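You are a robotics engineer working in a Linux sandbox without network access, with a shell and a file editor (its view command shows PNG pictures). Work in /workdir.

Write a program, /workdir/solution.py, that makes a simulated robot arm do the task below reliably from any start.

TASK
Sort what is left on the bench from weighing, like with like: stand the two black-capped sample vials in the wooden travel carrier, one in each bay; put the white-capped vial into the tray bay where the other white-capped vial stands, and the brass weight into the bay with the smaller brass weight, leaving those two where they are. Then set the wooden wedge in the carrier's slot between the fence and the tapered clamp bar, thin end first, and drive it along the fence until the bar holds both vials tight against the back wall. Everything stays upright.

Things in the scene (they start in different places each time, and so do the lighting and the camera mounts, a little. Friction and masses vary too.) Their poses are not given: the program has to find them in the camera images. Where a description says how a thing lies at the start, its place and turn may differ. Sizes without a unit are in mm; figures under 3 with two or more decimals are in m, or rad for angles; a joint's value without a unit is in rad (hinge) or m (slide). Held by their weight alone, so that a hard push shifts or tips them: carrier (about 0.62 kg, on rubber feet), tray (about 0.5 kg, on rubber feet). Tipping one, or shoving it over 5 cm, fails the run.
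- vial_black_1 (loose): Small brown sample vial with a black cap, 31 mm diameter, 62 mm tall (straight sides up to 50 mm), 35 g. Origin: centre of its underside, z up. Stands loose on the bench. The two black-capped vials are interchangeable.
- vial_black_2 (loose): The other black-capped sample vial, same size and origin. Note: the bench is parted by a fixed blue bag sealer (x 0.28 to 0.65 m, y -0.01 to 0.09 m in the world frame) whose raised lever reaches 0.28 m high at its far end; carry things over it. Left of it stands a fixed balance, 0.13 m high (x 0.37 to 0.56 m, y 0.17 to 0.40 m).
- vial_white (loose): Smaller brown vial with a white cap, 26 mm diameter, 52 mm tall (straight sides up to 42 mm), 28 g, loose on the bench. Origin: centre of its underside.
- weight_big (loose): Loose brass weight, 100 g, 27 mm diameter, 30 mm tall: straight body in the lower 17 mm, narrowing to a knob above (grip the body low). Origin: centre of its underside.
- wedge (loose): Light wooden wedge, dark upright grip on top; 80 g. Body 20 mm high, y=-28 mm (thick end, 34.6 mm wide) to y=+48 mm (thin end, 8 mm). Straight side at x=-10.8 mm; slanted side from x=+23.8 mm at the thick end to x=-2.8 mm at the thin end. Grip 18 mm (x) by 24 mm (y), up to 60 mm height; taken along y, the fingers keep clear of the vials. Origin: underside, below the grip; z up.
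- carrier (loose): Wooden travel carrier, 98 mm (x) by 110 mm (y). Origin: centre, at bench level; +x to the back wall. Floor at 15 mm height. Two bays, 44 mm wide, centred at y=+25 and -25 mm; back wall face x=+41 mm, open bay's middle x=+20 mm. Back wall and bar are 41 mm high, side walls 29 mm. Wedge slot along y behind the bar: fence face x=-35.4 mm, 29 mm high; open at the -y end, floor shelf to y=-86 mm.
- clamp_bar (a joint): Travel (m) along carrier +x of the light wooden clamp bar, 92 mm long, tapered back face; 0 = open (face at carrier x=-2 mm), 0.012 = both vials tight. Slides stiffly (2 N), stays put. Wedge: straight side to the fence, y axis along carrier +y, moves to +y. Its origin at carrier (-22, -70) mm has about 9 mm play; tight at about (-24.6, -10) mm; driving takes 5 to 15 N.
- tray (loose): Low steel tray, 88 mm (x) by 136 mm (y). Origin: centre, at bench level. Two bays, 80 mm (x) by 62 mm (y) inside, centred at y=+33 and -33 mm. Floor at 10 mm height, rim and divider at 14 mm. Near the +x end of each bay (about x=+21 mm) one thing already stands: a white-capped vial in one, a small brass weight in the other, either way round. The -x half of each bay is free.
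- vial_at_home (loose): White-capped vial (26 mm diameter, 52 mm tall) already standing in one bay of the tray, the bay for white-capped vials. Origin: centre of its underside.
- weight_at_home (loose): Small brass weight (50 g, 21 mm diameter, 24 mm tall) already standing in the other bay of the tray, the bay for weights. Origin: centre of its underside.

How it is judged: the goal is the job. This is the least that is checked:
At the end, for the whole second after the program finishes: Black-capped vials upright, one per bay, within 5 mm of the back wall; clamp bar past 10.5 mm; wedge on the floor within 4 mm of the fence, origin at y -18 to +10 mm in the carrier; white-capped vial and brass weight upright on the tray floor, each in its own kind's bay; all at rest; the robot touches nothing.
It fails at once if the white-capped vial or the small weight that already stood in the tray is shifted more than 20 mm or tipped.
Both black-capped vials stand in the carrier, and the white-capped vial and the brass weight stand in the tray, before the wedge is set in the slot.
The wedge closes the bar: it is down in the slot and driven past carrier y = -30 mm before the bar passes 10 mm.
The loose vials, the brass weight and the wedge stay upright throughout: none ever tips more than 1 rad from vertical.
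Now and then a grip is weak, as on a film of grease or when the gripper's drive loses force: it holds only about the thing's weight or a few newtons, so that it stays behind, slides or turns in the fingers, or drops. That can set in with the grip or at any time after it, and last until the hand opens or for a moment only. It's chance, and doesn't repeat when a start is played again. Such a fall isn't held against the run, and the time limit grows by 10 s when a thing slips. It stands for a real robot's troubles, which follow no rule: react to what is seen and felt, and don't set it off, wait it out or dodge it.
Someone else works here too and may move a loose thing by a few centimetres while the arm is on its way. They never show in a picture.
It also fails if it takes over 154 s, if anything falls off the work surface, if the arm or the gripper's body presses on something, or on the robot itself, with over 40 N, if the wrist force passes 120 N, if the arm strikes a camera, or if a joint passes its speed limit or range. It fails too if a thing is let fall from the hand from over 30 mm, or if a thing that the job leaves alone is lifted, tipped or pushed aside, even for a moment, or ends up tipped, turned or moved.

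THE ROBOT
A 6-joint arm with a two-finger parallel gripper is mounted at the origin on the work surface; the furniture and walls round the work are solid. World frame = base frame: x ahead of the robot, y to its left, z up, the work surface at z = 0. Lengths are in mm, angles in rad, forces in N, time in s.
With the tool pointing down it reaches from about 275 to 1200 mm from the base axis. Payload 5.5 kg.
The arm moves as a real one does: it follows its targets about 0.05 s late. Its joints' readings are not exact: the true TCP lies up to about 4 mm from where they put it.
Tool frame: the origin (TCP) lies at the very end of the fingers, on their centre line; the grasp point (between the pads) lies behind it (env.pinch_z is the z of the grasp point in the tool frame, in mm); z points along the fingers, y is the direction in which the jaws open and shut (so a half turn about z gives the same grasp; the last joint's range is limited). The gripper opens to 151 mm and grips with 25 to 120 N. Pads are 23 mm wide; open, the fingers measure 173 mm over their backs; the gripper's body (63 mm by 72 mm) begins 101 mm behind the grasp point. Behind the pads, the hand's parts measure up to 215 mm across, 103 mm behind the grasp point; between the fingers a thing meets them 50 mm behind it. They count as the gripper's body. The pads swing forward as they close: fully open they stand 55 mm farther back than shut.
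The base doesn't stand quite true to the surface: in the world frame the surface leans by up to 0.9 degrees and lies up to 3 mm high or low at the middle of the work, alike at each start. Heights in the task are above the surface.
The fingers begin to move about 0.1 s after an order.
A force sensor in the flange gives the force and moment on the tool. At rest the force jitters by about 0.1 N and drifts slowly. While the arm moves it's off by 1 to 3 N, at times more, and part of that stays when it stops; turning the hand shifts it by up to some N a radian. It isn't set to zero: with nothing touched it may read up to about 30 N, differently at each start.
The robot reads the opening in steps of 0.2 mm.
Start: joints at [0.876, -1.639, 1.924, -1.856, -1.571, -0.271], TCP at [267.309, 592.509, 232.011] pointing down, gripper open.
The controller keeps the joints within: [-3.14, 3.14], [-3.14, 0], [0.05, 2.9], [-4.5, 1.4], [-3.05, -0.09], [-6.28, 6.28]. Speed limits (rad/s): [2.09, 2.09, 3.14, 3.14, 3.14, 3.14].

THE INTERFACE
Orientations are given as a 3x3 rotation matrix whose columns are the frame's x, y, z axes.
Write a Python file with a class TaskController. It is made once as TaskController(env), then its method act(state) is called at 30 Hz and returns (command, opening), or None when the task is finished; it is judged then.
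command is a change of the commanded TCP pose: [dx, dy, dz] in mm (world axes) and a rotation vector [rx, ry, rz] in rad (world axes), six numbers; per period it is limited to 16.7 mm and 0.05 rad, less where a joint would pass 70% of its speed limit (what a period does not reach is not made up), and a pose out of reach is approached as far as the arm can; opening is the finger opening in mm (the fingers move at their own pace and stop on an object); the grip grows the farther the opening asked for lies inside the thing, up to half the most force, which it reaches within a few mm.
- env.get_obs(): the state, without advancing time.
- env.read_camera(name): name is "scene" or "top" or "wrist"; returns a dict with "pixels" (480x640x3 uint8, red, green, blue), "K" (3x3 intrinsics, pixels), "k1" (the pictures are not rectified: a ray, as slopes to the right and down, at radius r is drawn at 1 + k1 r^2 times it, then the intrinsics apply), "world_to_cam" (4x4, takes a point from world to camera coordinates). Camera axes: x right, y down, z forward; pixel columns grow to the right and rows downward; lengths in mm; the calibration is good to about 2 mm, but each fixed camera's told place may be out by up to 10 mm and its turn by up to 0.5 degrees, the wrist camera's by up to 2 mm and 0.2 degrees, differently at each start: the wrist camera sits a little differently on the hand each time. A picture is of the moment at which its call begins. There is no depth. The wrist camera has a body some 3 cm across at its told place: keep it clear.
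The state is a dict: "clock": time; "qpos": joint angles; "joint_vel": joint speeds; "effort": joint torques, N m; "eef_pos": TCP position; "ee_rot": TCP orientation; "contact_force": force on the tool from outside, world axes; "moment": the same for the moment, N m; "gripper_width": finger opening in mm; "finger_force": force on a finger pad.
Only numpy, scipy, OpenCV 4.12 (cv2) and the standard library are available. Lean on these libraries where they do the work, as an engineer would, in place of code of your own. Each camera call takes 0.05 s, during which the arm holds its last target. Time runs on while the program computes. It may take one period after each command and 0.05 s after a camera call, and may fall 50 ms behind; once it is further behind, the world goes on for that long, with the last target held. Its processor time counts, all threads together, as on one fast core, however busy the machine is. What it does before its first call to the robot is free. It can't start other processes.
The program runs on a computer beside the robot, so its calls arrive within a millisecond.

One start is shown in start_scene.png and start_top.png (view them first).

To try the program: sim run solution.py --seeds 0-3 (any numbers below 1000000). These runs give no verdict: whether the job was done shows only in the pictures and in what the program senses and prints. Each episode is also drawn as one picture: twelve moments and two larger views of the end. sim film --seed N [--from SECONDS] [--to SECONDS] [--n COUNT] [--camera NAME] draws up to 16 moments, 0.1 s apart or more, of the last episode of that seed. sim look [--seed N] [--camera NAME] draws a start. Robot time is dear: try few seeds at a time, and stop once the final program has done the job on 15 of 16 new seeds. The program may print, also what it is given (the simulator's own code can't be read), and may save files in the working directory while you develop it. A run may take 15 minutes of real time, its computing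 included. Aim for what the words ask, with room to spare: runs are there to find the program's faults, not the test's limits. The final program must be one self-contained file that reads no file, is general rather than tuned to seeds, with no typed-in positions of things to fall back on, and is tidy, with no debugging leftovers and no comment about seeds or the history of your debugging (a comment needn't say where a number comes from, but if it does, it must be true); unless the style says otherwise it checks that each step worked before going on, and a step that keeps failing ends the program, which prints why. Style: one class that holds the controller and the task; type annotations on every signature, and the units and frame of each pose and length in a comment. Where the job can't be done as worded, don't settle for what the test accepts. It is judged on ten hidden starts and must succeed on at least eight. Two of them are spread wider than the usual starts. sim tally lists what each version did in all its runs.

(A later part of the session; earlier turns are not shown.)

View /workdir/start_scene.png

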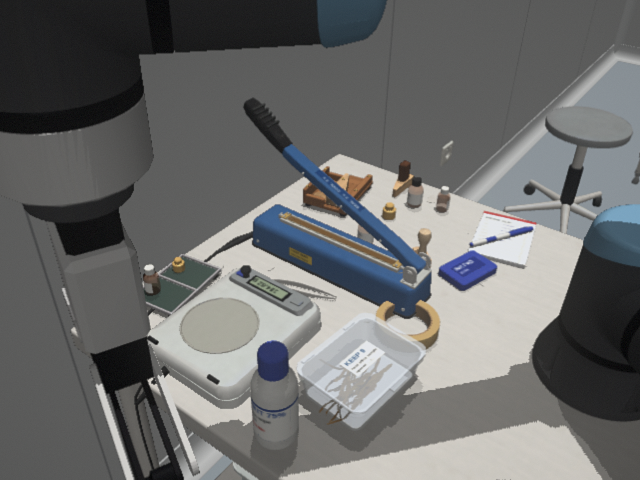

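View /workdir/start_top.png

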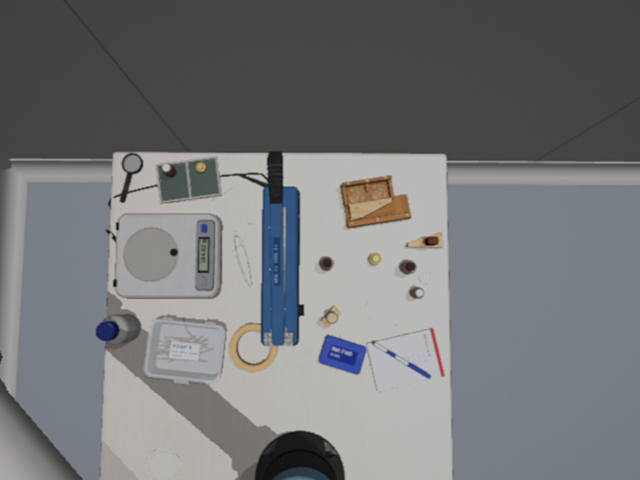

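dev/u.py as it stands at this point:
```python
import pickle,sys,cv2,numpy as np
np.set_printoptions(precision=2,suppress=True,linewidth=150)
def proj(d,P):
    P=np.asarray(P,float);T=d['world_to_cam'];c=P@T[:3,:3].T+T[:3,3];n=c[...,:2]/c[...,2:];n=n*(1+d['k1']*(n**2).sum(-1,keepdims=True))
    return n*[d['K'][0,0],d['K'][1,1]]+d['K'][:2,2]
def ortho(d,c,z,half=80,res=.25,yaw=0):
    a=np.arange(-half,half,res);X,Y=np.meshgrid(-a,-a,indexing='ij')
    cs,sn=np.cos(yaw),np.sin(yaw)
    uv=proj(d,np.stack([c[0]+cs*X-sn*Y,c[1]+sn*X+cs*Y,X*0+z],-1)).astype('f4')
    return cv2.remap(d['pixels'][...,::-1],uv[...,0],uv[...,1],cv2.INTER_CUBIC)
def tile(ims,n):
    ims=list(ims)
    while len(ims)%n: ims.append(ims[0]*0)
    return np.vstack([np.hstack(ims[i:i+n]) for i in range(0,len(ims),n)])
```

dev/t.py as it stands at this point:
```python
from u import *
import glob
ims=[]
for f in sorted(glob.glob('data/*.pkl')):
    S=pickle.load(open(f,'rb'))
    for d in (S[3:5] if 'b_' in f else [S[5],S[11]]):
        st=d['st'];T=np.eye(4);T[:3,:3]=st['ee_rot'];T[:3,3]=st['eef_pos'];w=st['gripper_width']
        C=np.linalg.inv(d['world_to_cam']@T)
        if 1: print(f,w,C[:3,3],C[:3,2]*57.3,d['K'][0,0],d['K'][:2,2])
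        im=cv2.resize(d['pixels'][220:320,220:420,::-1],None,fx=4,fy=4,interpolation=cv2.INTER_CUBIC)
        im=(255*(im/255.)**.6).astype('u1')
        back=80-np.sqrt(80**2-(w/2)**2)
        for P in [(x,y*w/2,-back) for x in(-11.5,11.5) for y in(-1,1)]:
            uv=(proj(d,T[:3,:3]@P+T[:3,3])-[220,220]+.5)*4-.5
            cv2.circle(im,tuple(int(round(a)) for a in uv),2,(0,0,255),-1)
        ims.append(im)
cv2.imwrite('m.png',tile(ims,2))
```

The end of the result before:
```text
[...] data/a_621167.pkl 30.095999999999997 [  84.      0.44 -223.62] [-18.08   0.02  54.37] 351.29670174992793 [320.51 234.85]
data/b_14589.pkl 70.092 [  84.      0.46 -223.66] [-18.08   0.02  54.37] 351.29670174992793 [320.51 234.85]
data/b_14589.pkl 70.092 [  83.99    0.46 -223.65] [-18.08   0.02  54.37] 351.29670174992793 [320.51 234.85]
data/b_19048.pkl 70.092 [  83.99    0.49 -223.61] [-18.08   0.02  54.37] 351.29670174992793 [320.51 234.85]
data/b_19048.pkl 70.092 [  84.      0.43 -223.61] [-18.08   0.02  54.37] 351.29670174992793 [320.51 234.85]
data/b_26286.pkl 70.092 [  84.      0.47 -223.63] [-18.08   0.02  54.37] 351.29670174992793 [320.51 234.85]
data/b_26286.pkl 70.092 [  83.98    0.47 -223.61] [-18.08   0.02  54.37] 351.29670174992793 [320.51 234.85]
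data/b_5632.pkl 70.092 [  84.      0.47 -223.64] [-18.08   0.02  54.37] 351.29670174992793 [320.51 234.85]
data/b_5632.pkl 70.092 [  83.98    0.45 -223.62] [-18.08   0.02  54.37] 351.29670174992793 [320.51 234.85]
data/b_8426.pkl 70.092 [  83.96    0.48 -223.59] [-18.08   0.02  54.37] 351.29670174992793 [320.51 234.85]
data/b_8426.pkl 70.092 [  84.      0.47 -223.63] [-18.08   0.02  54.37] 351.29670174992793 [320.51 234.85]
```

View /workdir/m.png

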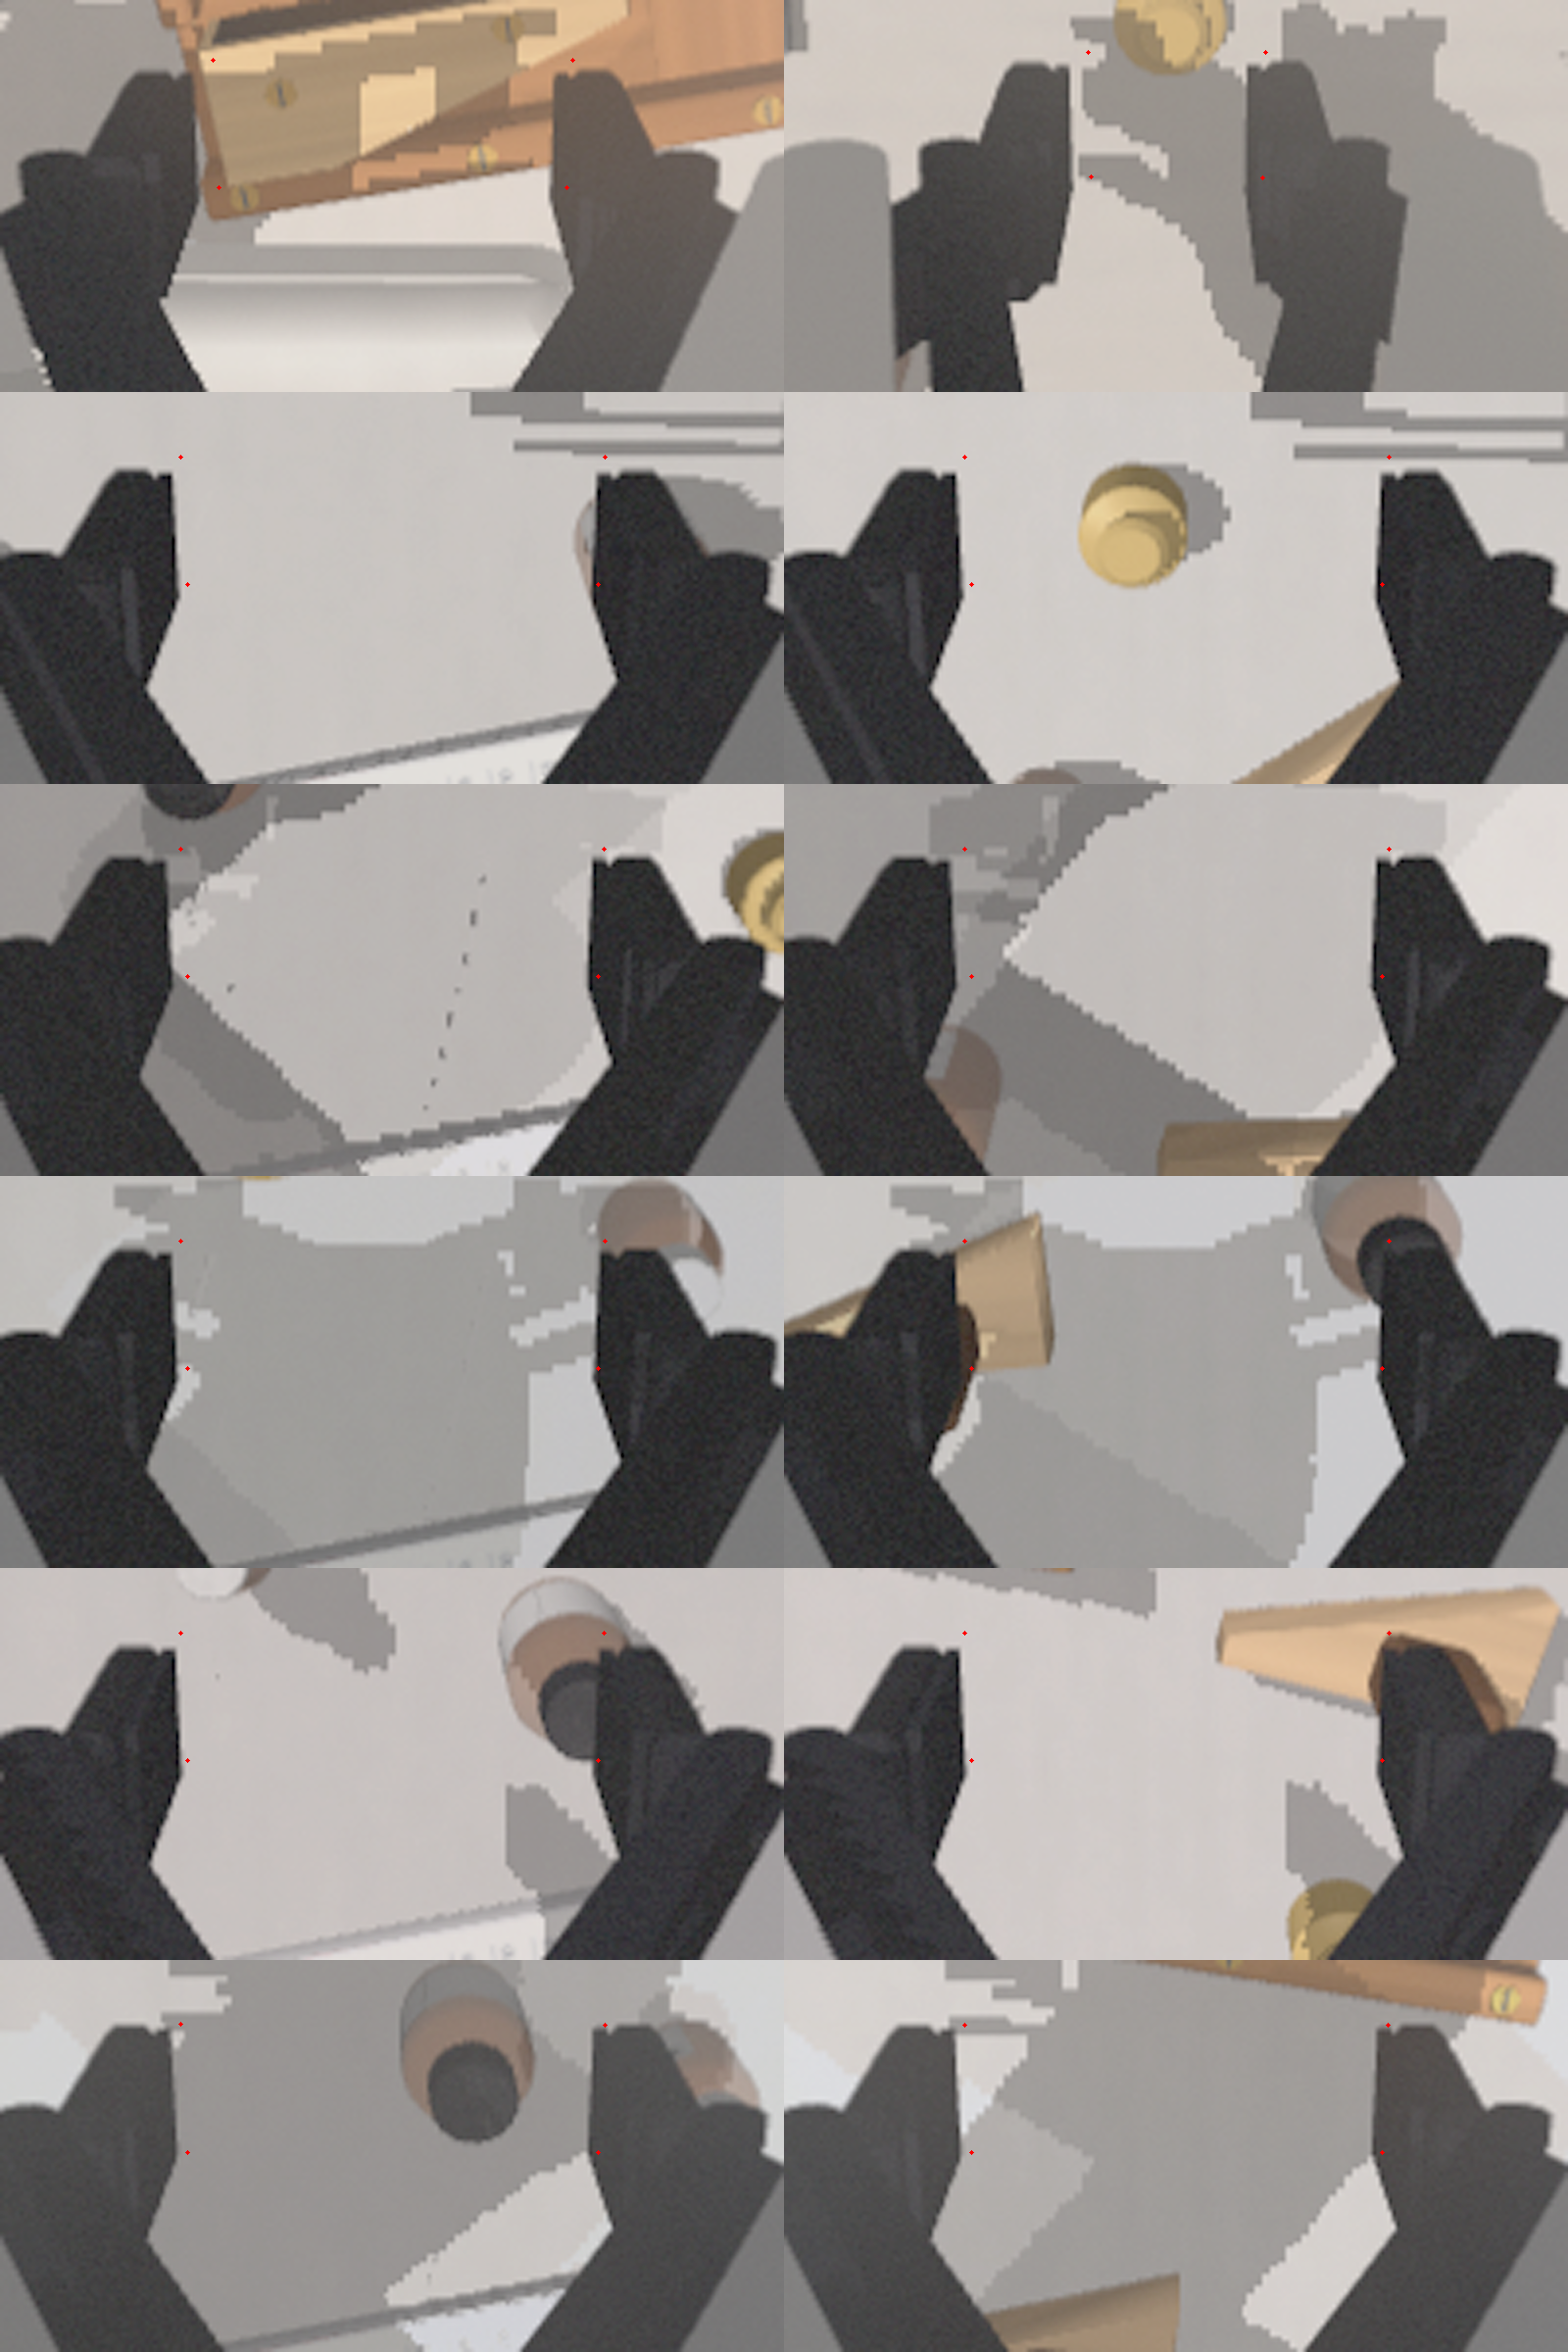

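```bash
cd /workdir; cat > dev/t.py <<'E'
from u import *
from scipy.optimize import least_squares
S=pickle.load(open('data/a_621167.pkl','rb'))
for d in S[2:]:
    d['world_to_cam']=d['world_to_cam'].copy(); d['world_to_cam'][:2,3]+=np.array([-4.5,3.2])*.68
def tri(obs):
    r=least_squares(lambda P:np.concatenate([proj(d,P)-uv for d,uv in obs]),[600,0,0]);return r.x,r.fun
c5=lambda x,y:(S[5],(335+(x-449.5)/4.5,210+(y-449.5)/4.5)); c4=lambda x,y:(S[4],(320+(x-900-449.5)/4.5,235+(y-449.5)/4.5))
P=[]
for a,b in [((128,298),(1571,192)),((354,258),(1600,408)),((210,720),(1096,238)),((483,674),(1159,511)),((811,620),(1226,800)),((253,600),(1253,303)),((513,525),(1335,551))]:
    p,r=tri([c5(*a),c4(*b)]);print(p,r);P.append(p)
e=P[2]-P[4];yaw=np.arctan2(e[1],e[0])-np.pi/2;c=P[1][:2]-45*np.array([np.cos(yaw),np.sin(yaw)]);z0=P[1][2]-41.5;print(yaw,c,z0)
ims=[]
for i in (3,4):
  for z in (41,29,15):
    im=ortho(S[i],c,z0+z,half=100,res=.3125,yaw=yaw)
    for k in range(-100,101,10):
        u=int((100-k)/.3125); col=(255,0,0) if k%50==0 else (255,200,100)
        for j in range(0,640,4):
            if u<640: im[u,j]=col; im[j,u]=col
    ims.append(im)
cv2.imwrite('m.png',tile(ims,3))
E
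python3 dev/t.py
```

View /workdir/m.png

```text
[662.31 271.42  44.9 ] [ 0.14  0.15  0.15 -0.13]
[669.33 231.64  44.97] [ 0.08  0.09  0.09 -0.09]
[576.38 261.05  33.77] [ 0.11  0.13  0.11 -0.11]
[585.87 206.7   32.55] [ 0.09  0.11  0.09 -0.1 ]
[597.52 142.53  33.27] [ 0.13  0.17  0.15 -0.17]
[605.73 251.02  44.1 ] [-0.04 -0.04 -0.04  0.04]
[620.37 202.66  43.71] [-0.06 -0.07 -0.07  0.07]
0.17646304863538753 [625.03 223.74] 3.4663900428584355
```

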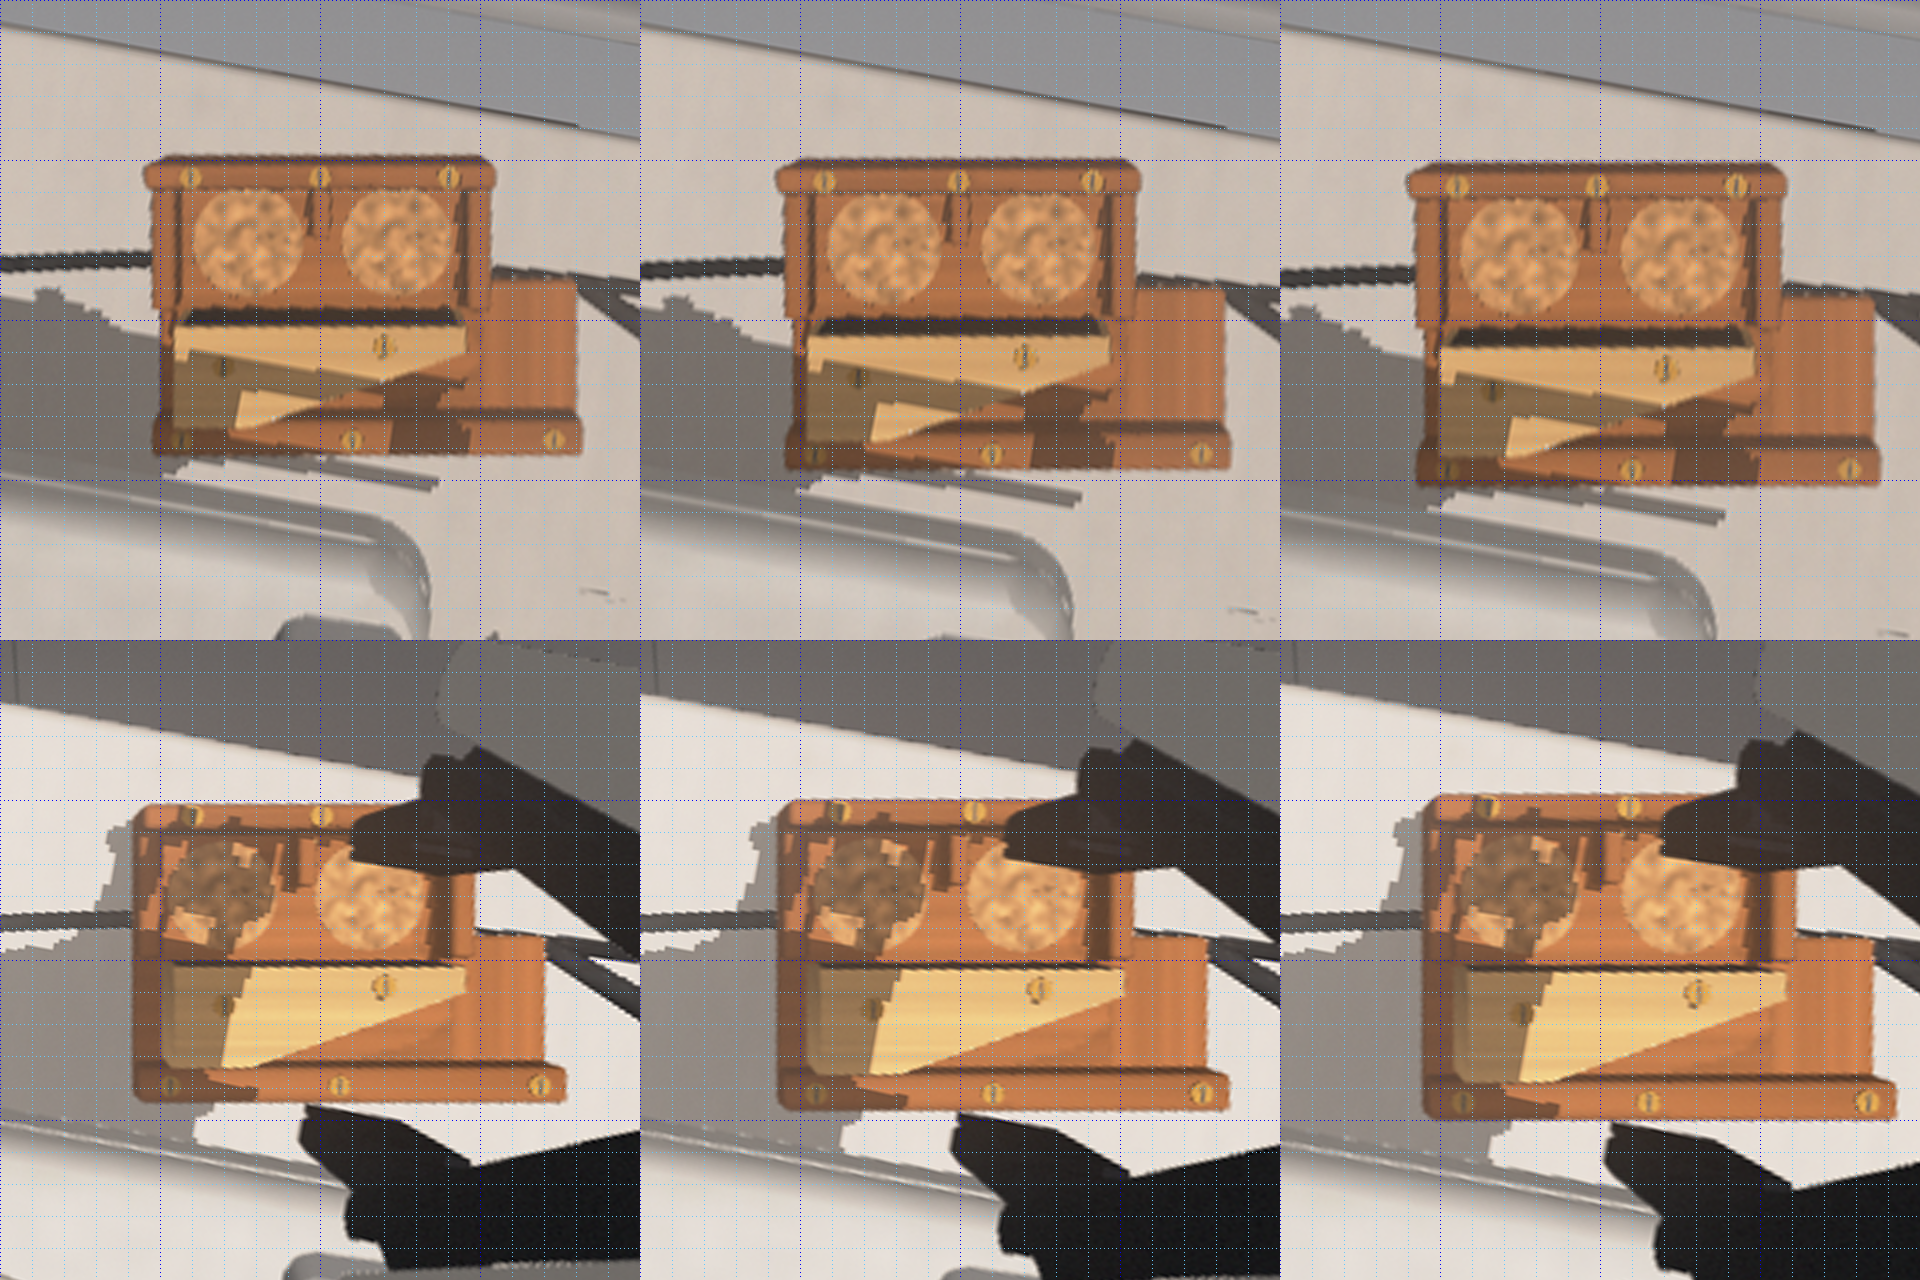

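```bash
cd /workdir; cat > solution.py <<'E'
"""Sort two kinds of vial and a brass weight into a carrier and a tray, then wedge the carrier's clamp.

Things are found in the wrist camera's pictures by drawing their known shapes over the picture and
moving them until the colours agree. Contacts are made under force control.

Conventions: lengths in mm, angles in rad, forces in N, time in s. A pose is a 4x4 matrix from a
thing's own frame to the world frame (the robot's base frame) unless a comment names another frame.
A yaw is the heading of a frame's x axis about world z. The wrist camera is on the tool's +x side.
"""
from typing import Any, Generator, Optional, Sequence

import cv2
import numpy as np
from scipy.ndimage import uniform_filter1d
from scipy.optimize import minimize
from scipy.spatial.transform import Rotation

Array = np.ndarray
Command = tuple[Array, float]  # TCP step (mm, rad; world axes) and finger opening (mm)
Steps = Generator[Command, None, Any]  # a motion, one command per control period
View = dict[str, Any]  # a wrist picture with its calibration, see TaskController._make_view
Part = tuple[Optional[str], Array]  # a material, and a convex solid's corners (mm, thing's frame)

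PERIOD = 1 / 30  # s
TRAVEL_SPEED = 380.0  # mm/s
TURN_SPEED = 1.2  # rad/s
TRAVEL_MARGIN = 25.0  # mm kept above and beside obstacles while travelling
SURVEY_OPENING = 70.0  # mm
LOOK_HEIGHT = 120.0  # mm, world z of the TCP for a close look
LOOK_BACK = 75.0  # mm, along tool -x from the point looked at to the TCP
ATTEMPTS = 5

# TCP positions (mm, world) from which the camera covers the bench, left and right of the sealer.
SURVEY_STOPS = ((510, 230, 220), (620, 230, 220), (620, -190, 220), (510, -190, 220), (400, -190, 220))

# Fixed obstacles (mm, world): x range, y range, height at the near end and at the far end.
SEALER = (280, 650, -10, 90, 80, 80)
LEVER = (280, 650, 25, 65, 105, 290)
BALANCE = (370, 560, 170, 400, 130, 130)
CLUTTER_HEIGHT = 75.0  # mm, assumed for anything else that is seen on the bench

# Colour of each material as (ln R/G, ln G/B, ln brightness), relative to the lit bench: mean, spread.
MATERIALS = {
    "bench": ((0.0, 0.0, -0.2), (0.03, 0.03, 0.35)),
    "black": ((-0.02, -0.02, -1.35), (0.05, 0.05, 0.35)),
    "white": ((-0.02, -0.01, 0.0), (0.03, 0.03, 0.25)),
    "glass": ((0.24, 0.14, -0.7), (0.08, 0.05, 0.35)),
    "wood": ((0.41, 0.38, -0.55), (0.05, 0.07, 0.35)),
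    "pale": ((0.24, 0.37, -0.2), (0.07, 0.05, 0.4)),
    "grip": ((0.40, 0.28, -1.25), (0.08, 0.08, 0.35)),
    "brass": ((0.2, 0.56, -0.2), (0.06, 0.08, 0.35)),
    "mat": ((-0.17, 0.05, -0.75), (0.04, 0.04, 0.35)),
}
ODD_COLOUR = -1.0  # log density of a colour that is none of these
EVIDENCE_LIMIT = 3.0  # most log odds that one pixel may count for
GOOD_MATCH = 0.5  # least agreement, 0 to 1, at which a thing counts as seen

# Each thing that is picked up (mm, its own frame): size across the jaws, height, and the height at
# which the fingertips take it.
GRASPS = {
    "black vial": (31.0, 62.0, 33.0),
    "white vial": (26.0, 52.0, 22.0),
    "weight": (27.0, 30.0, 5.5),
    "wedge": (24.0, 60.0, 33.0),
}
FLOORS = {"carrier": 15.0, "tray": 10.0}  # mm above the bench
CARRIER_BAYS = ((20.5, 25.0), (20.5, -25.0))  # mm, carrier frame
TRAY_BAY = (-19.0, 33.0)  # mm, tray frame: middle of the free half of the +y bay
WEDGE_START = (-21.0, -70.0)  # mm, carrier frame: the wedge's origin when it is set down
WEDGE_TIGHT = (-24.6, -10.0)  # mm, carrier frame: the same when the vials are tight


class TaskController:
    """Runs the job as one generator that yields a command per control period."""

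    def __init__(self, env: Any) -> None:
        cv2.setNumThreads(1)
        self.shapes = self._make_shapes()
        self.env = env
        self.state = env.get_obs()
        self.target = self._tool()  # commanded TCP pose
        self.yaw = self._heading(self.target)  # commanded tool yaw, not wrapped
        self.opening = SURVEY_OPENING  # mm, commanded
        self.camera_shift = np.zeros(3)  # mm, camera frame: correction to the told calibration
        self.bench = np.zeros(3)  # bench plane, world: z (mm) = bench . (x, y, 1)
        self.kinds = {
            "carrier": "carrier", "tray": "tray", "home vial": "white vial", "home weight": "small weight",
            "black vial 1": "black vial", "black vial 2": "black vial", "weight": "weight",
            "white vial": "white vial", "wedge": "wedge",
        }
        self.poses: dict[str, Array] = {}  # last known pose of each thing
        self.clutter = np.zeros((0, 2))  # mm, world x and y of other things seen on the bench
        self.held: Optional[str] = None
        self.in_hand = np.eye(4)  # pose of the held thing in the tool frame
        self.steps = self._job()

    def act(self, state: dict[str, Any]) -> Optional[Command]:
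        self.state = state
        try:
            return next(self.steps, None)
        except RuntimeError as error:
            print(f"Stopped at {state['clock']:.1f} s: {error}")
            return None

    def _say(self, text: str) -> None:
        print(f"{self.state['clock']:6.1f} s  {text}")

    # ---------------------------------------------------------------- geometry

    @staticmethod
    def _pose(position: Sequence[float], yaw: float = 0.0) -> Array:
        """Upright pose at a position (mm)."""
        pose = np.eye(4)
        pose[:2, :2] = [[np.cos(yaw), -np.sin(yaw)], [np.sin(yaw), np.cos(yaw)]]
        pose[:3, 3] = position
        return pose

    @classmethod
    def _down(cls, position: Sequence[float], yaw: float) -> Array:
        """Pose of the tool pointing down with the TCP at a position (mm, world)."""
        return cls._pose(position, yaw) @ np.diag([1.0, -1.0, -1.0, 1.0])

    @staticmethod
    def _heading(pose: Array) -> float:
        return float(np.arctan2(pose[1, 0], pose[0, 0]))

    @staticmethod
    def _apply(pose: Array, points: Any) -> Array:
        """Points (mm) taken from a pose's own frame to its parent frame."""
        return np.asarray(points, float) @ pose[:3, :3].T + pose[:3, 3]

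    def _tool(self) -> Array:
        """Measured pose of the tool."""
        pose = np.eye(4)
        pose[:3, :3], pose[:3, 3] = self.state["ee_rot"], self.state["eef_pos"]
        return pose

    def _local(self, frame: str, point: Array) -> Array:
        """A point (mm, world) in the frame of the named thing."""
        return self._apply(np.linalg.inv(self.poses[frame]), point)

    def _bench_height(self, point: Array) -> float:
        """World z (mm) of the bench under a point (mm, world)."""
        return float(self.bench @ [point[0], point[1], 1.0])

    def _container_under(self, point: Array) -> Optional[str]:
        """The container whose floor lies under a point (mm, world), if any."""
        for name, low, high in (("carrier", (-47, -86), (49, 55)), ("tray", (-44, -68), (44, 68))):
            if name in self.poses:
                local = self._local(name, point)[:2]
                if np.all(local > low) and np.all(local < high):
                    return name
        return None

    def _support_height(self, kind: str, point: Array) -> float:
        """World z (mm) of the underside of a thing that stands at a point (mm, world)."""
        container = None if kind in FLOORS else self._container_under(point)
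        return self._bench_height(point) + FLOORS.get(container, 0.0)

    @staticmethod
    def _make_shapes() -> dict[str, list[Part]]:
        """Each kind of thing as convex parts (mm, its own frame), in the order they are drawn."""
        turn = np.linspace(0, 2 * np.pi, 20, endpoint=False)

        def prism(outline: Any, low: float, high: float) -> Array:
            return np.array([(x, y, z) for x, y in outline for z in (low, high)], float)

        def box(x0: float, x1: float, y0: float, y1: float, low: float, high: float) -> Array:
            return prism([(x0, y0), (x1, y0), (x1, y1), (x0, y1)], low, high)

        def disc(radius: float, low: float, high: float, x: float = 0.0, y: float = 0.0) -> Array:
            return prism(zip(x + radius * np.cos(turn), y + radius * np.sin(turn)), low, high)

        def vial(cap: str, scale: float) -> list[Part]:
            shoulder = np.vstack([disc(15.5, 33, 44), disc(10, 51, 51)])
            return [("label", scale * disc(15.5, 0, 33)), ("glass", scale * shoulder),
                    (cap, scale * disc(10, 51, 62))]

        def weight(scale: float) -> list[Part]:
            return [("brass", scale * disc(13.5, 0, 18)), ("brass", scale * disc(8, 18, 30))]

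        bar = [(-3, -45.5), (-10, -45.5), (-34, 25), (-34, 45.5), (-3, 45.5)]
        return {
            "black vial": vial("black", 1.0),
            "white vial": vial("white", 26 / 31),
            "weight": weight(1.0),
            "small weight": weight(21 / 27),
            "wedge": [("pale", prism([(-10.8, -28), (23.8, -28), (-2.8, 48), (-10.8, 48)], 0, 20)),
                      ("grip", box(-9, 9, -12, 12, 20, 59))],
            "carrier": [("wood", box(-47, 49, -55, 55, 3, 15)), ("wood", box(-47, 7, -86, -55, 8, 15)),
                        ("cork", disc(18.5, 15, 15, 24, 25)), ("cork", disc(18.5, 15, 15, 24, -25)),
                        ("wood", box(-47, -35.4, -85, 55, 15, 29)), ("wood", box(-1, 41, 47, 55, 15, 29)),
                        ("wood", box(-1, 41, -55, -47, 15, 29)), ("wood", box(41, 49, -55, 55, 15, 41)),
                        ("cork", box(-3, 10, -45.5, 45.5, 15, 41)), ("cork", prism(bar, 15, 41))],
            "tray": [("mat", box(-40, 40, 2, 64, 10, 10)), ("mat", box(-40, 40, -64, -2, 10, 10))]
                    + [(None, box(-44, 44, y0, y1, 10, 14)) for y0, y1 in ((-68, -64), (-2, 2), (64, 68))]
                    + [(None, box(x0, x1, -68, 68, 10, 14)) for x0, x1 in ((-44, -40), (40, 44))],
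        }
E
cat > dev/vis.py <<'E'

    # ---------------------------------------------------------------- vision

    def _make_view(self, shot: dict[str, Any], tool: Array, width: float) -> View:
        """Turn a wrist picture, taken at a tool pose and finger opening (mm), into colour evidence."""
        pixels = cv2.GaussianBlur(shot["pixels"][:350].astype(np.float32), (3, 3), 0.5)
        red, green, blue = cv2.split(np.log(pixels + 6))
        colour = np.stack([red - green, green - blue, (red + green + blue) / 3])
        sample = colour[:, :230:4, ::4].reshape(3, -1)
        sample = sample[:, (np.abs(sample[0] - 0.03) < 0.1) & (np.abs(sample[1] - 0.03) < 0.1)]
        lit = sample[:, sample[2] >= np.percentile(sample[2], 70)]
        colour -= np.median(lit, axis=1)[:, None, None]
        density = {}
        for material, (mean, spread) in MATERIALS.items():
            distance = sum(np.square((plane - m) / s) for plane, m, s in zip(colour, mean, spread))
            density[material] = -0.5 * distance - np.float32(np.log(np.prod(spread) * (2 * np.pi) ** 1.5))
        camera = shot["world_to_cam"].copy()
        camera[:3, 3] += self.camera_shift
        view = {"camera": camera, "K": shot["K"], "k1": shot["k1"], "colour": colour, "density": density,
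                "evidence": {}}
        # The hand hides everything below the fingertips' row except the gap between the fingers.
        half, back = width / 2, self._pad_setback(width)
        edge = [(13, half, -back), (-11.5, half, -back), (-11.5, half, -36 - back), (-11.5, min(half, 12), -80)]
        sides = [self._project(view, self._apply(tool, np.multiply(edge, (1, side, 1)))) for side in (-1, 1)]
        free = np.zeros(red.shape, np.uint8)
        free[:int(sides[0][0, 1])] = 1
        gap = np.vstack([sides[0] + (1, -2), sides[1][::-1] - (1, 2)])
        cv2.fillPoly(free, [np.round(gap).astype(np.int32)], 1)
        view["free"] = free
        return view

    @staticmethod
    def _pad_setback(width: float) -> float:
        """How far (mm) the fingertips stand behind the TCP at an opening (mm)."""
        link = 80.0  # mm
        return float(link - np.sqrt(link ** 2 - (width / 2) ** 2))

    def _look(self) -> View:
        """A picture from where the arm stands."""
        self.state = self.env.get_obs()
        if self.held:
            self.poses[self.held] = self._tool() @ self.in_hand
        return self._make_view(self.env.read_camera("wrist"), self._tool(), self.state["gripper_width"])

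    def _project(self, view: View, points: Array) -> Array:
        """Pixels (column, row) at which points (mm, world) are drawn."""
        seen = self._apply(view["camera"], points)
        slopes = seen[..., :2] / np.maximum(seen[..., 2:], 1.0)
        slopes *= 1 + view["k1"] * np.minimum(np.sum(slopes ** 2, axis=-1, keepdims=True), 3.0)
        return slopes * np.diag(view["K"])[:2] + view["K"][:2, 2]

    @staticmethod
    def _unproject(view: View, pixels: Array, height: float) -> Array:
        """Points (mm, world) at a world height (mm) that are drawn at the given pixels."""
        slopes = cv2.undistortPoints(np.asarray(pixels, float).reshape(-1, 1, 2), view["K"],
                                     np.array([view["k1"], 0, 0, 0]))[:, 0]
        camera = np.linalg.inv(view["camera"])
        rays = np.c_[slopes, np.ones(len(slopes))] @ camera[:3, :3].T
        return camera[:3, 3] + rays * (height - camera[2, 3]) / rays[:, 2:]

    def _calibrate(self, shots: list[dict[str, Any]]) -> None:
        """Correct the camera's place on the hand from where the fingertips appear.

        The last shot is from where the arm stands, and all have the present finger opening."""
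        width = self.state["gripper_width"]
        view = {"camera": shots[-1]["world_to_cam"] @ self._tool(), "K": shots[-1]["K"], "k1": shots[-1]["k1"]}
        grey = np.max([cv2.cvtColor(shot["pixels"], cv2.COLOR_RGB2GRAY) for shot in shots], axis=0)
        grey = grey.astype(np.float32)
        back, errors = self._pad_setback(width), []
        for side in (-1, 1):
            face = np.array([0.0, side * width / 2, -back])  # mm, tool frame: middle of the pad's end
            tip = np.array([12.0, side * (width / 2 + 6), -back])  # the fingertip's edge nearest the camera
            across = cv2.getRectSubPix(grey, (21, 9), self._project(view, face)).mean(axis=0)[::-side]
            along = cv2.getRectSubPix(grey, (3, 21), self._project(view, tip)).mean(axis=1)[::-1]
            edges = []
            for profile in (across, along):  # each runs from the dark finger out to the background
                dark = profile[:3].mean()
                rise = int(np.argmax(np.diff(profile)))
                window = profile[max(rise - 1, 0):rise + 3]
                bright = np.clip((window - dark) / max(window[-1] - dark, 1.0), 0, 1)
                edges.append(max(rise - 1, 0) + np.sum(1 - bright) - 0.5 - 10)
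            errors.append((-side * edges[0], -edges[1]))
        depth = self._apply(view["camera"], (0, 0, -back))[2]
        shift = np.mean(errors, axis=0) * depth / view["K"][0, 0]
        if np.abs(shift).max() < 6:
            self.camera_shift[:2] = shift

    def _evidence(self, view: View, kind: str) -> tuple[list[Optional[str]], Array]:
        """A kind's materials, and per pixel the log odds of each against everything else."""
        if kind not in view["evidence"]:
            names = [None] + sorted({name for name, _ in self.shapes[kind] if name})
            density = view["density"]
            mixes = {"label": ("glass", "bench"), "cork": ("wood", "pale", "grip"), "wood": ("wood", "pale", "grip")}
            own = {member for name in names for member in mixes.get(name, (name,))} - {"bench"}
            other = np.full_like(density["bench"], ODD_COLOUR)
            for name in set(density) - own:
                np.maximum(other, density[name], out=other)
            odds = [np.zeros_like(other)]
            for name in names[1:]:
                best = np.max([density[member] for member in mixes.get(name, (name,))], axis=0)
                odds.append(np.clip(best - other, -EVIDENCE_LIMIT, EVIDENCE_LIMIT))
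            view["evidence"][kind] = names, np.array(odds)
        return view["evidence"][kind]

    def _draw(self, view: View, kind: str, pose: Array, canvas: Array, corner: Any, zoom: int,
              labels: Sequence[int]) -> None:
        """Paint a thing's parts on a zoomed canvas whose first pixel is the picture's `corner`."""
        parts = [points for _, points in self.shapes[kind]]
        pixels = (self._project(view, self._apply(pose, np.vstack(parts))) - corner + 0.5) * zoom - 0.5
        pixels, first = np.round(pixels * 16).astype(np.int32), 0
        for points, label in zip(parts, labels):
            cv2.fillConvexPoly(canvas, cv2.convexHull(pixels[first:first + len(points)]), label, shift=4)
            first += len(points)

    def _covered(self, view: View, names: Sequence[str]) -> Array:
        """Mask of the pixels that the named things cover, with a rim."""
        mask = np.zeros_like(view["free"])
        for name in names:
            kind = self.kinds[name]
            self._draw(view, kind, self.poses[name], mask, (0, 0), 1, [1] * len(self.shapes[kind]))
        return cv2.dilate(mask, np.ones((7, 7), np.uint8))

    def _window(self, view: View, kind: str, pose: Array, free: Array, zoom: int) -> Optional[dict[str, Any]]:
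        """The evidence round a thing's expected image; None if the thing is out of sight."""
        names, odds = self._evidence(view, kind)
        corners = np.vstack([points for _, points in self.shapes[kind]])
        pixels = self._project(view, self._apply(pose, corners))
        low = np.maximum(pixels.min(axis=0) - 16, 0).astype(int)
        high = np.minimum(pixels.max(axis=0) + 16, free.shape[::-1]).astype(int)
        if np.any(high - low < 20):
            return None
        area = np.s_[low[1]:high[1], low[0]:high[0]]
        mask = cv2.resize(free[area], None, fx=zoom, fy=zoom, interpolation=cv2.INTER_NEAREST)
        planes = np.array([cv2.resize(plane[area], None, fx=zoom, fy=zoom) * mask for plane in odds])
        return {"view": view, "kind": kind, "corner": low, "zoom": zoom, "free": mask, "odds": planes,
                "labels": [names.index(name) for name, _ in self.shapes[kind]], "names": names,
                "index": np.arange(mask.size).reshape(mask.shape)}

    def _compare(self, window: dict[str, Any], pose: Array) -> tuple[Array, Array]:
        """The thing drawn at a pose, as material numbers, and each pixel's log odds for that."""
        canvas = np.zeros(window["free"].shape, np.int32)
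        self._draw(window["view"], window["kind"], pose, canvas, window["corner"], window["zoom"], window["labels"])
        return canvas, np.take(window["odds"], canvas * canvas.size + window["index"])

    def _agreement(self, window: dict[str, Any], pose: Array) -> float:
        """Overlap, 0 to 1, between the drawn thing and the pixels there and nearby that have its colours."""
        canvas, odds = self._compare(window, pose)
        free = window["free"] > 0
        body = (canvas > 0).astype(np.uint8)
        rim = cv2.dilate(body, np.ones((6 * window["zoom"] + 1,) * 2, np.uint8)) > body
        spill = np.sum(rim & (window["odds"].max(axis=0) > 2.0))
        shares = []
        for label in range(1, len(window["names"])):
            pixels = (canvas == label) & free
            if window["names"][label] != "label" and np.any(canvas == label):
                shares.append(np.sum(odds[pixels] > -1.0) / max(pixels.sum(), 0.4 * np.sum(canvas == label)))
        if not shares:
            return 0.0
        return float(min(shares) * body.sum() / (body.sum() + spill))

    def _fit(self, name: str, pose: Array, views: Sequence[View], height: bool = False,
             rough: bool = False) -> tuple[Array, float]:
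        """Move a thing from a first guess to where it best explains the views; also its agreement.

        It moves in world x and y, turns about z if that shows, and moves in z if `height` is set."""
        kind = self.kinds[name]
        zoom = 1 if rough else 2 if kind in FLOORS else 3
        hiding = [other for other in self.poses if other != name and other not in FLOORS
                  and (kind in FLOORS or other == self.held)]
        windows = [self._window(view, kind, pose, view["free"] > self._covered(view, hiding), zoom) for view in views]
        windows = [window for window in windows if window]
        if not windows:
            return pose, 0.0
        turns = kind in FLOORS or kind == "wedge"
        axes = np.eye(4)[[True, True, height, turns]] * (1, 1, 1, 1 / 50)  # per mm of change: x, y, z, yaw

        def moved(change: Array) -> Array:
            *shift, turn = change @ axes
            return self._pose(pose[:3, 3] + shift, turn) @ self._pose(-pose[:3, 3]) @ pose

        def cost(change: Array) -> float:
            trial = moved(change)
            return -sum(float(self._compare(window, trial)[1].sum()) for window in windows)

        best = np.zeros(len(axes))
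        for step in (5.0,) if rough else (3.0, -1.0):
            simplex = best + np.vstack([np.zeros(len(axes)), step * np.eye(len(axes))])
            best = minimize(cost, best, method="Nelder-Mead", options={
                "initial_simplex": simplex, "xatol": 0.7 if rough else 0.15, "fatol": np.inf, "maxfev": 120}).x
        return moved(best), max(self._agreement(window, moved(best)) for window in windows)

    def _candidates(self, name: str, view: View) -> list[Array]:
        """First guesses of a thing's pose, one or more for each patch of its telling colour."""
        kind = self.kinds[name]
        # Telling material; the middle of its patch (mm, thing's frame); the patch's area (mm^2); yaws to try.
        material, middle, (least, most), yaws = {
            "carrier": ("wood", (0, -8, 25), (4000, 25000), 8),
            "tray": ("mat", (0, 0, 10), (4000, 16000), 4),
            "wedge": ("grip", (0, 0, 50), (150, 1600), 8),
            "black vial": ("glass", (0, 0, 40), (120, 2500), 1),
            "white vial": ("glass", (0, 0, 34), (80, 2000), 1),
            "weight": ("brass", (0, 0, 15), (200, 1500), 1),
            "small weight": ("brass", (0, 0, 12), (120, 900), 1),
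        }[kind]
        names, odds = self._evidence(view, kind)
        mask = ((odds[names.index(material)] > 1.0) & (view["free"] > 0)).astype(np.uint8)
        if kind == "wedge":
            mask &= view["density"]["grip"] > view["density"]["pale"]
        mask = cv2.morphologyEx(mask, cv2.MORPH_OPEN, np.ones((2, 2), np.uint8))
        mask = cv2.morphologyEx(mask, cv2.MORPH_CLOSE, np.ones((9, 9) if kind in FLOORS else (3, 3), np.uint8))
        _, _, stats, centres = cv2.connectedComponentsWithStats(mask)
        guesses = []
        for size, centre in zip(stats[1:, cv2.CC_STAT_AREA], centres[1:]):
            point = self._unproject(view, centre, middle[2])[0]
            if least < size * (self._apply(view["camera"], point)[2] / view["K"][0, 0]) ** 2 < most:
                floor = self._support_height(kind, point)
                point = self._unproject(view, centre, floor + middle[2])[0]
                sweep = np.pi if kind == "tray" else 2 * np.pi
                guesses += [self._pose(point, yaw) @ self._pose(np.negative(middle))
                            for yaw in np.arange(yaws) * sweep / yaws]
        return guesses

    def _may_be(self, name: str, pose: Array) -> bool:
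        """Whether a pose is possible for a thing: not on the sealer, nor where another thing is."""
        point = pose[:3, 3]
        if SEALER[0] < point[0] < SEALER[1] and SEALER[2] < point[1] < SEALER[3]:
            return False
        if name.startswith("home") and self._container_under(point) != "tray":
            return False
        return name in FLOORS or all(np.linalg.norm((other_pose[:3, 3] - point)[:2]) > 17
                                     for other, other_pose in self.poses.items()
                                     if other not in (name, self.held) and other not in FLOORS)

    def _detect(self, name: str, views: Sequence[View]) -> Optional[Array]:
        """Search whole pictures for a thing."""
        found = []
        for view in views:
            for guess in self._candidates(name, view):
                if self._may_be(name, guess):
                    pose, match = self._fit(name, guess, [view], rough=True)
                    if self._may_be(name, pose):
                        found.append((match * min(1.0, self._visible(name, pose, view) / 0.9), pose, view))
        if not found:
            return None
        _, pose, view = max(found, key=lambda entry: entry[0])
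        pose, match = self._fit(name, pose, [view])
        return pose if match > GOOD_MATCH else None

    def _visible(self, name: str, pose: Array, view: View) -> float:
        """The share of a thing's corners that lie in the picture, clear of the hand."""
        corners = np.vstack([points for _, points in self.shapes[self.kinds[name]]])
        pixels = self._project(view, self._apply(pose, corners)).astype(np.float32)
        return float(cv2.remap(view["free"], pixels[None], None, cv2.INTER_NEAREST).mean())
E
cat solution.py dev/vis.py > dev/core.py
cat > dev/off.py <<'E'
from u import *
import glob,time,importlib,sys
sys.path.insert(0,'/workdir')
import core
from core import *
class Env:
    def __init__(s,st): s.st=st
    def get_obs(s): return s.st
TaskController._job=lambda s:None
def load(f):
    S=[d for d in pickle.load(open(f,'rb')) if d['name']=='wrist']
    c=TaskController(Env(S[0]['st']))
    cal=[d for d in S if 55<d['st']['gripper_width']<75]; c.state=cal[-1]['st']; c._calibrate(cal)
    V=[]
    for d in S:
        c.state=d['st']; v=c._make_view(d,c._tool(),d['st']['gripper_width']); v['px']=d['pixels']; V.append(v)
    return c,V
def overlay(c,name,pose,v,size=240):
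    k=c.kinds[name]; w=c._window(v,k,pose,v['free'],4)
    if w is None: return np.zeros((size,size,3),'u1')
    can,_=c._compare(w,pose); h,ww=can.shape; x,y=w['corner']
    im=cv2.resize(v['px'][y:y+h//4,x:x+ww//4,::-1],None,fx=4,fy=4,interpolation=cv2.INTER_CUBIC)
    e=cv2.morphologyEx(can.astype('u1'),cv2.MORPH_GRADIENT,np.ones((2,2),'u1'))>0; im[e]=(0,255,0); im[w['free']==0,0]=160
    s=size/max(h,ww); im=cv2.resize(im,None,fx=s,fy=s,interpolation=cv2.INTER_AREA); o=np.zeros((size,size,3),'u1'); o[:im.shape[0],:im.shape[1]]=im[:size,:size]; return o
if __name__=='__main__':
  ims=[];out={}
  for f in sorted(glob.glob('data/[ab]_*.pkl')):
    c,V=load(f); print(f,c.camera_shift)
    if 'a_' in f: V=[V[i] for i in (0,1,4,5,6,7)]
    for n in c.kinds:
        t=time.process_time(); p=c._detect(n,V); t=time.process_time()-t
        if p is None: print(n,'none'); ims.append(np.zeros((210,210,3),'u1')); continue
        vs=[v for v in V if c._visible(n,p,v)>.85]
        p,m=c._fit(n,p,vs,height=len(vs)>1); c.poses[n]=p
        print(f'{n:14s}',p[:3,3],round(c._heading(p),2),len(vs),round(m,2),round(t,2),[np.round(c._fit(n,p,[v])[0][:2,3]-p[:2,3],1).tolist() for v in vs])
        ims.append(overlay(c,n,p,vs[-1] if vs else V[0],210))
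    out[f]=c.poses
  cv2.imwrite('m.png',tile(ims,9)); pickle.dump(out,open('dev/poses.pk','wb'))
E
python3 dev/off.py
```

View /workdir/m.png

```text
data/a_621167.pkl [-3.17  2.77  0.  ]
Traceback (most recent call last):
  File "/workdir/dev/off.py", line 31, in <module>
    t=time.process_time(); p=c._detect(n,V); t=time.process_time()-t
                             ~~~~~~~~~^^^^^
  File "/workdir/dev/core.py", line 438, in _detect
    pose, match = self._fit(name, guess, [view], rough=True)
                  ~~~~~~~~~^^^^^^^^^^^^^^^^^^^^^^^^^^^^^^^^^
  File "/workdir/dev/core.py", line 368, in _fit
    windows = [self._window(view, kind, pose, view["free"] > self._covered(view, hiding), zoom) for view in views]
               ~~~~~~~~~~~~^^^^^^^^^^^^^^^^^^^^^^^^^^^^^^^^^^^^^^^^^^^^^^^^^^^^^^^^^^^^^^^^^^^^
  File "/workdir/dev/core.py", line 331, in _window
    mask = cv2.resize(free[area], None, fx=zoom, fy=zoom, interpolation=cv2.INTER_NEAREST)
cv2.error: OpenCV(4.12.0) :-1: error: (-5:Bad argument) in function 'resize'
> Overload resolution failed:
>  - src data type = bool is not supported
>  - Expected Ptr<cv::UMat> for argument 'src'
```

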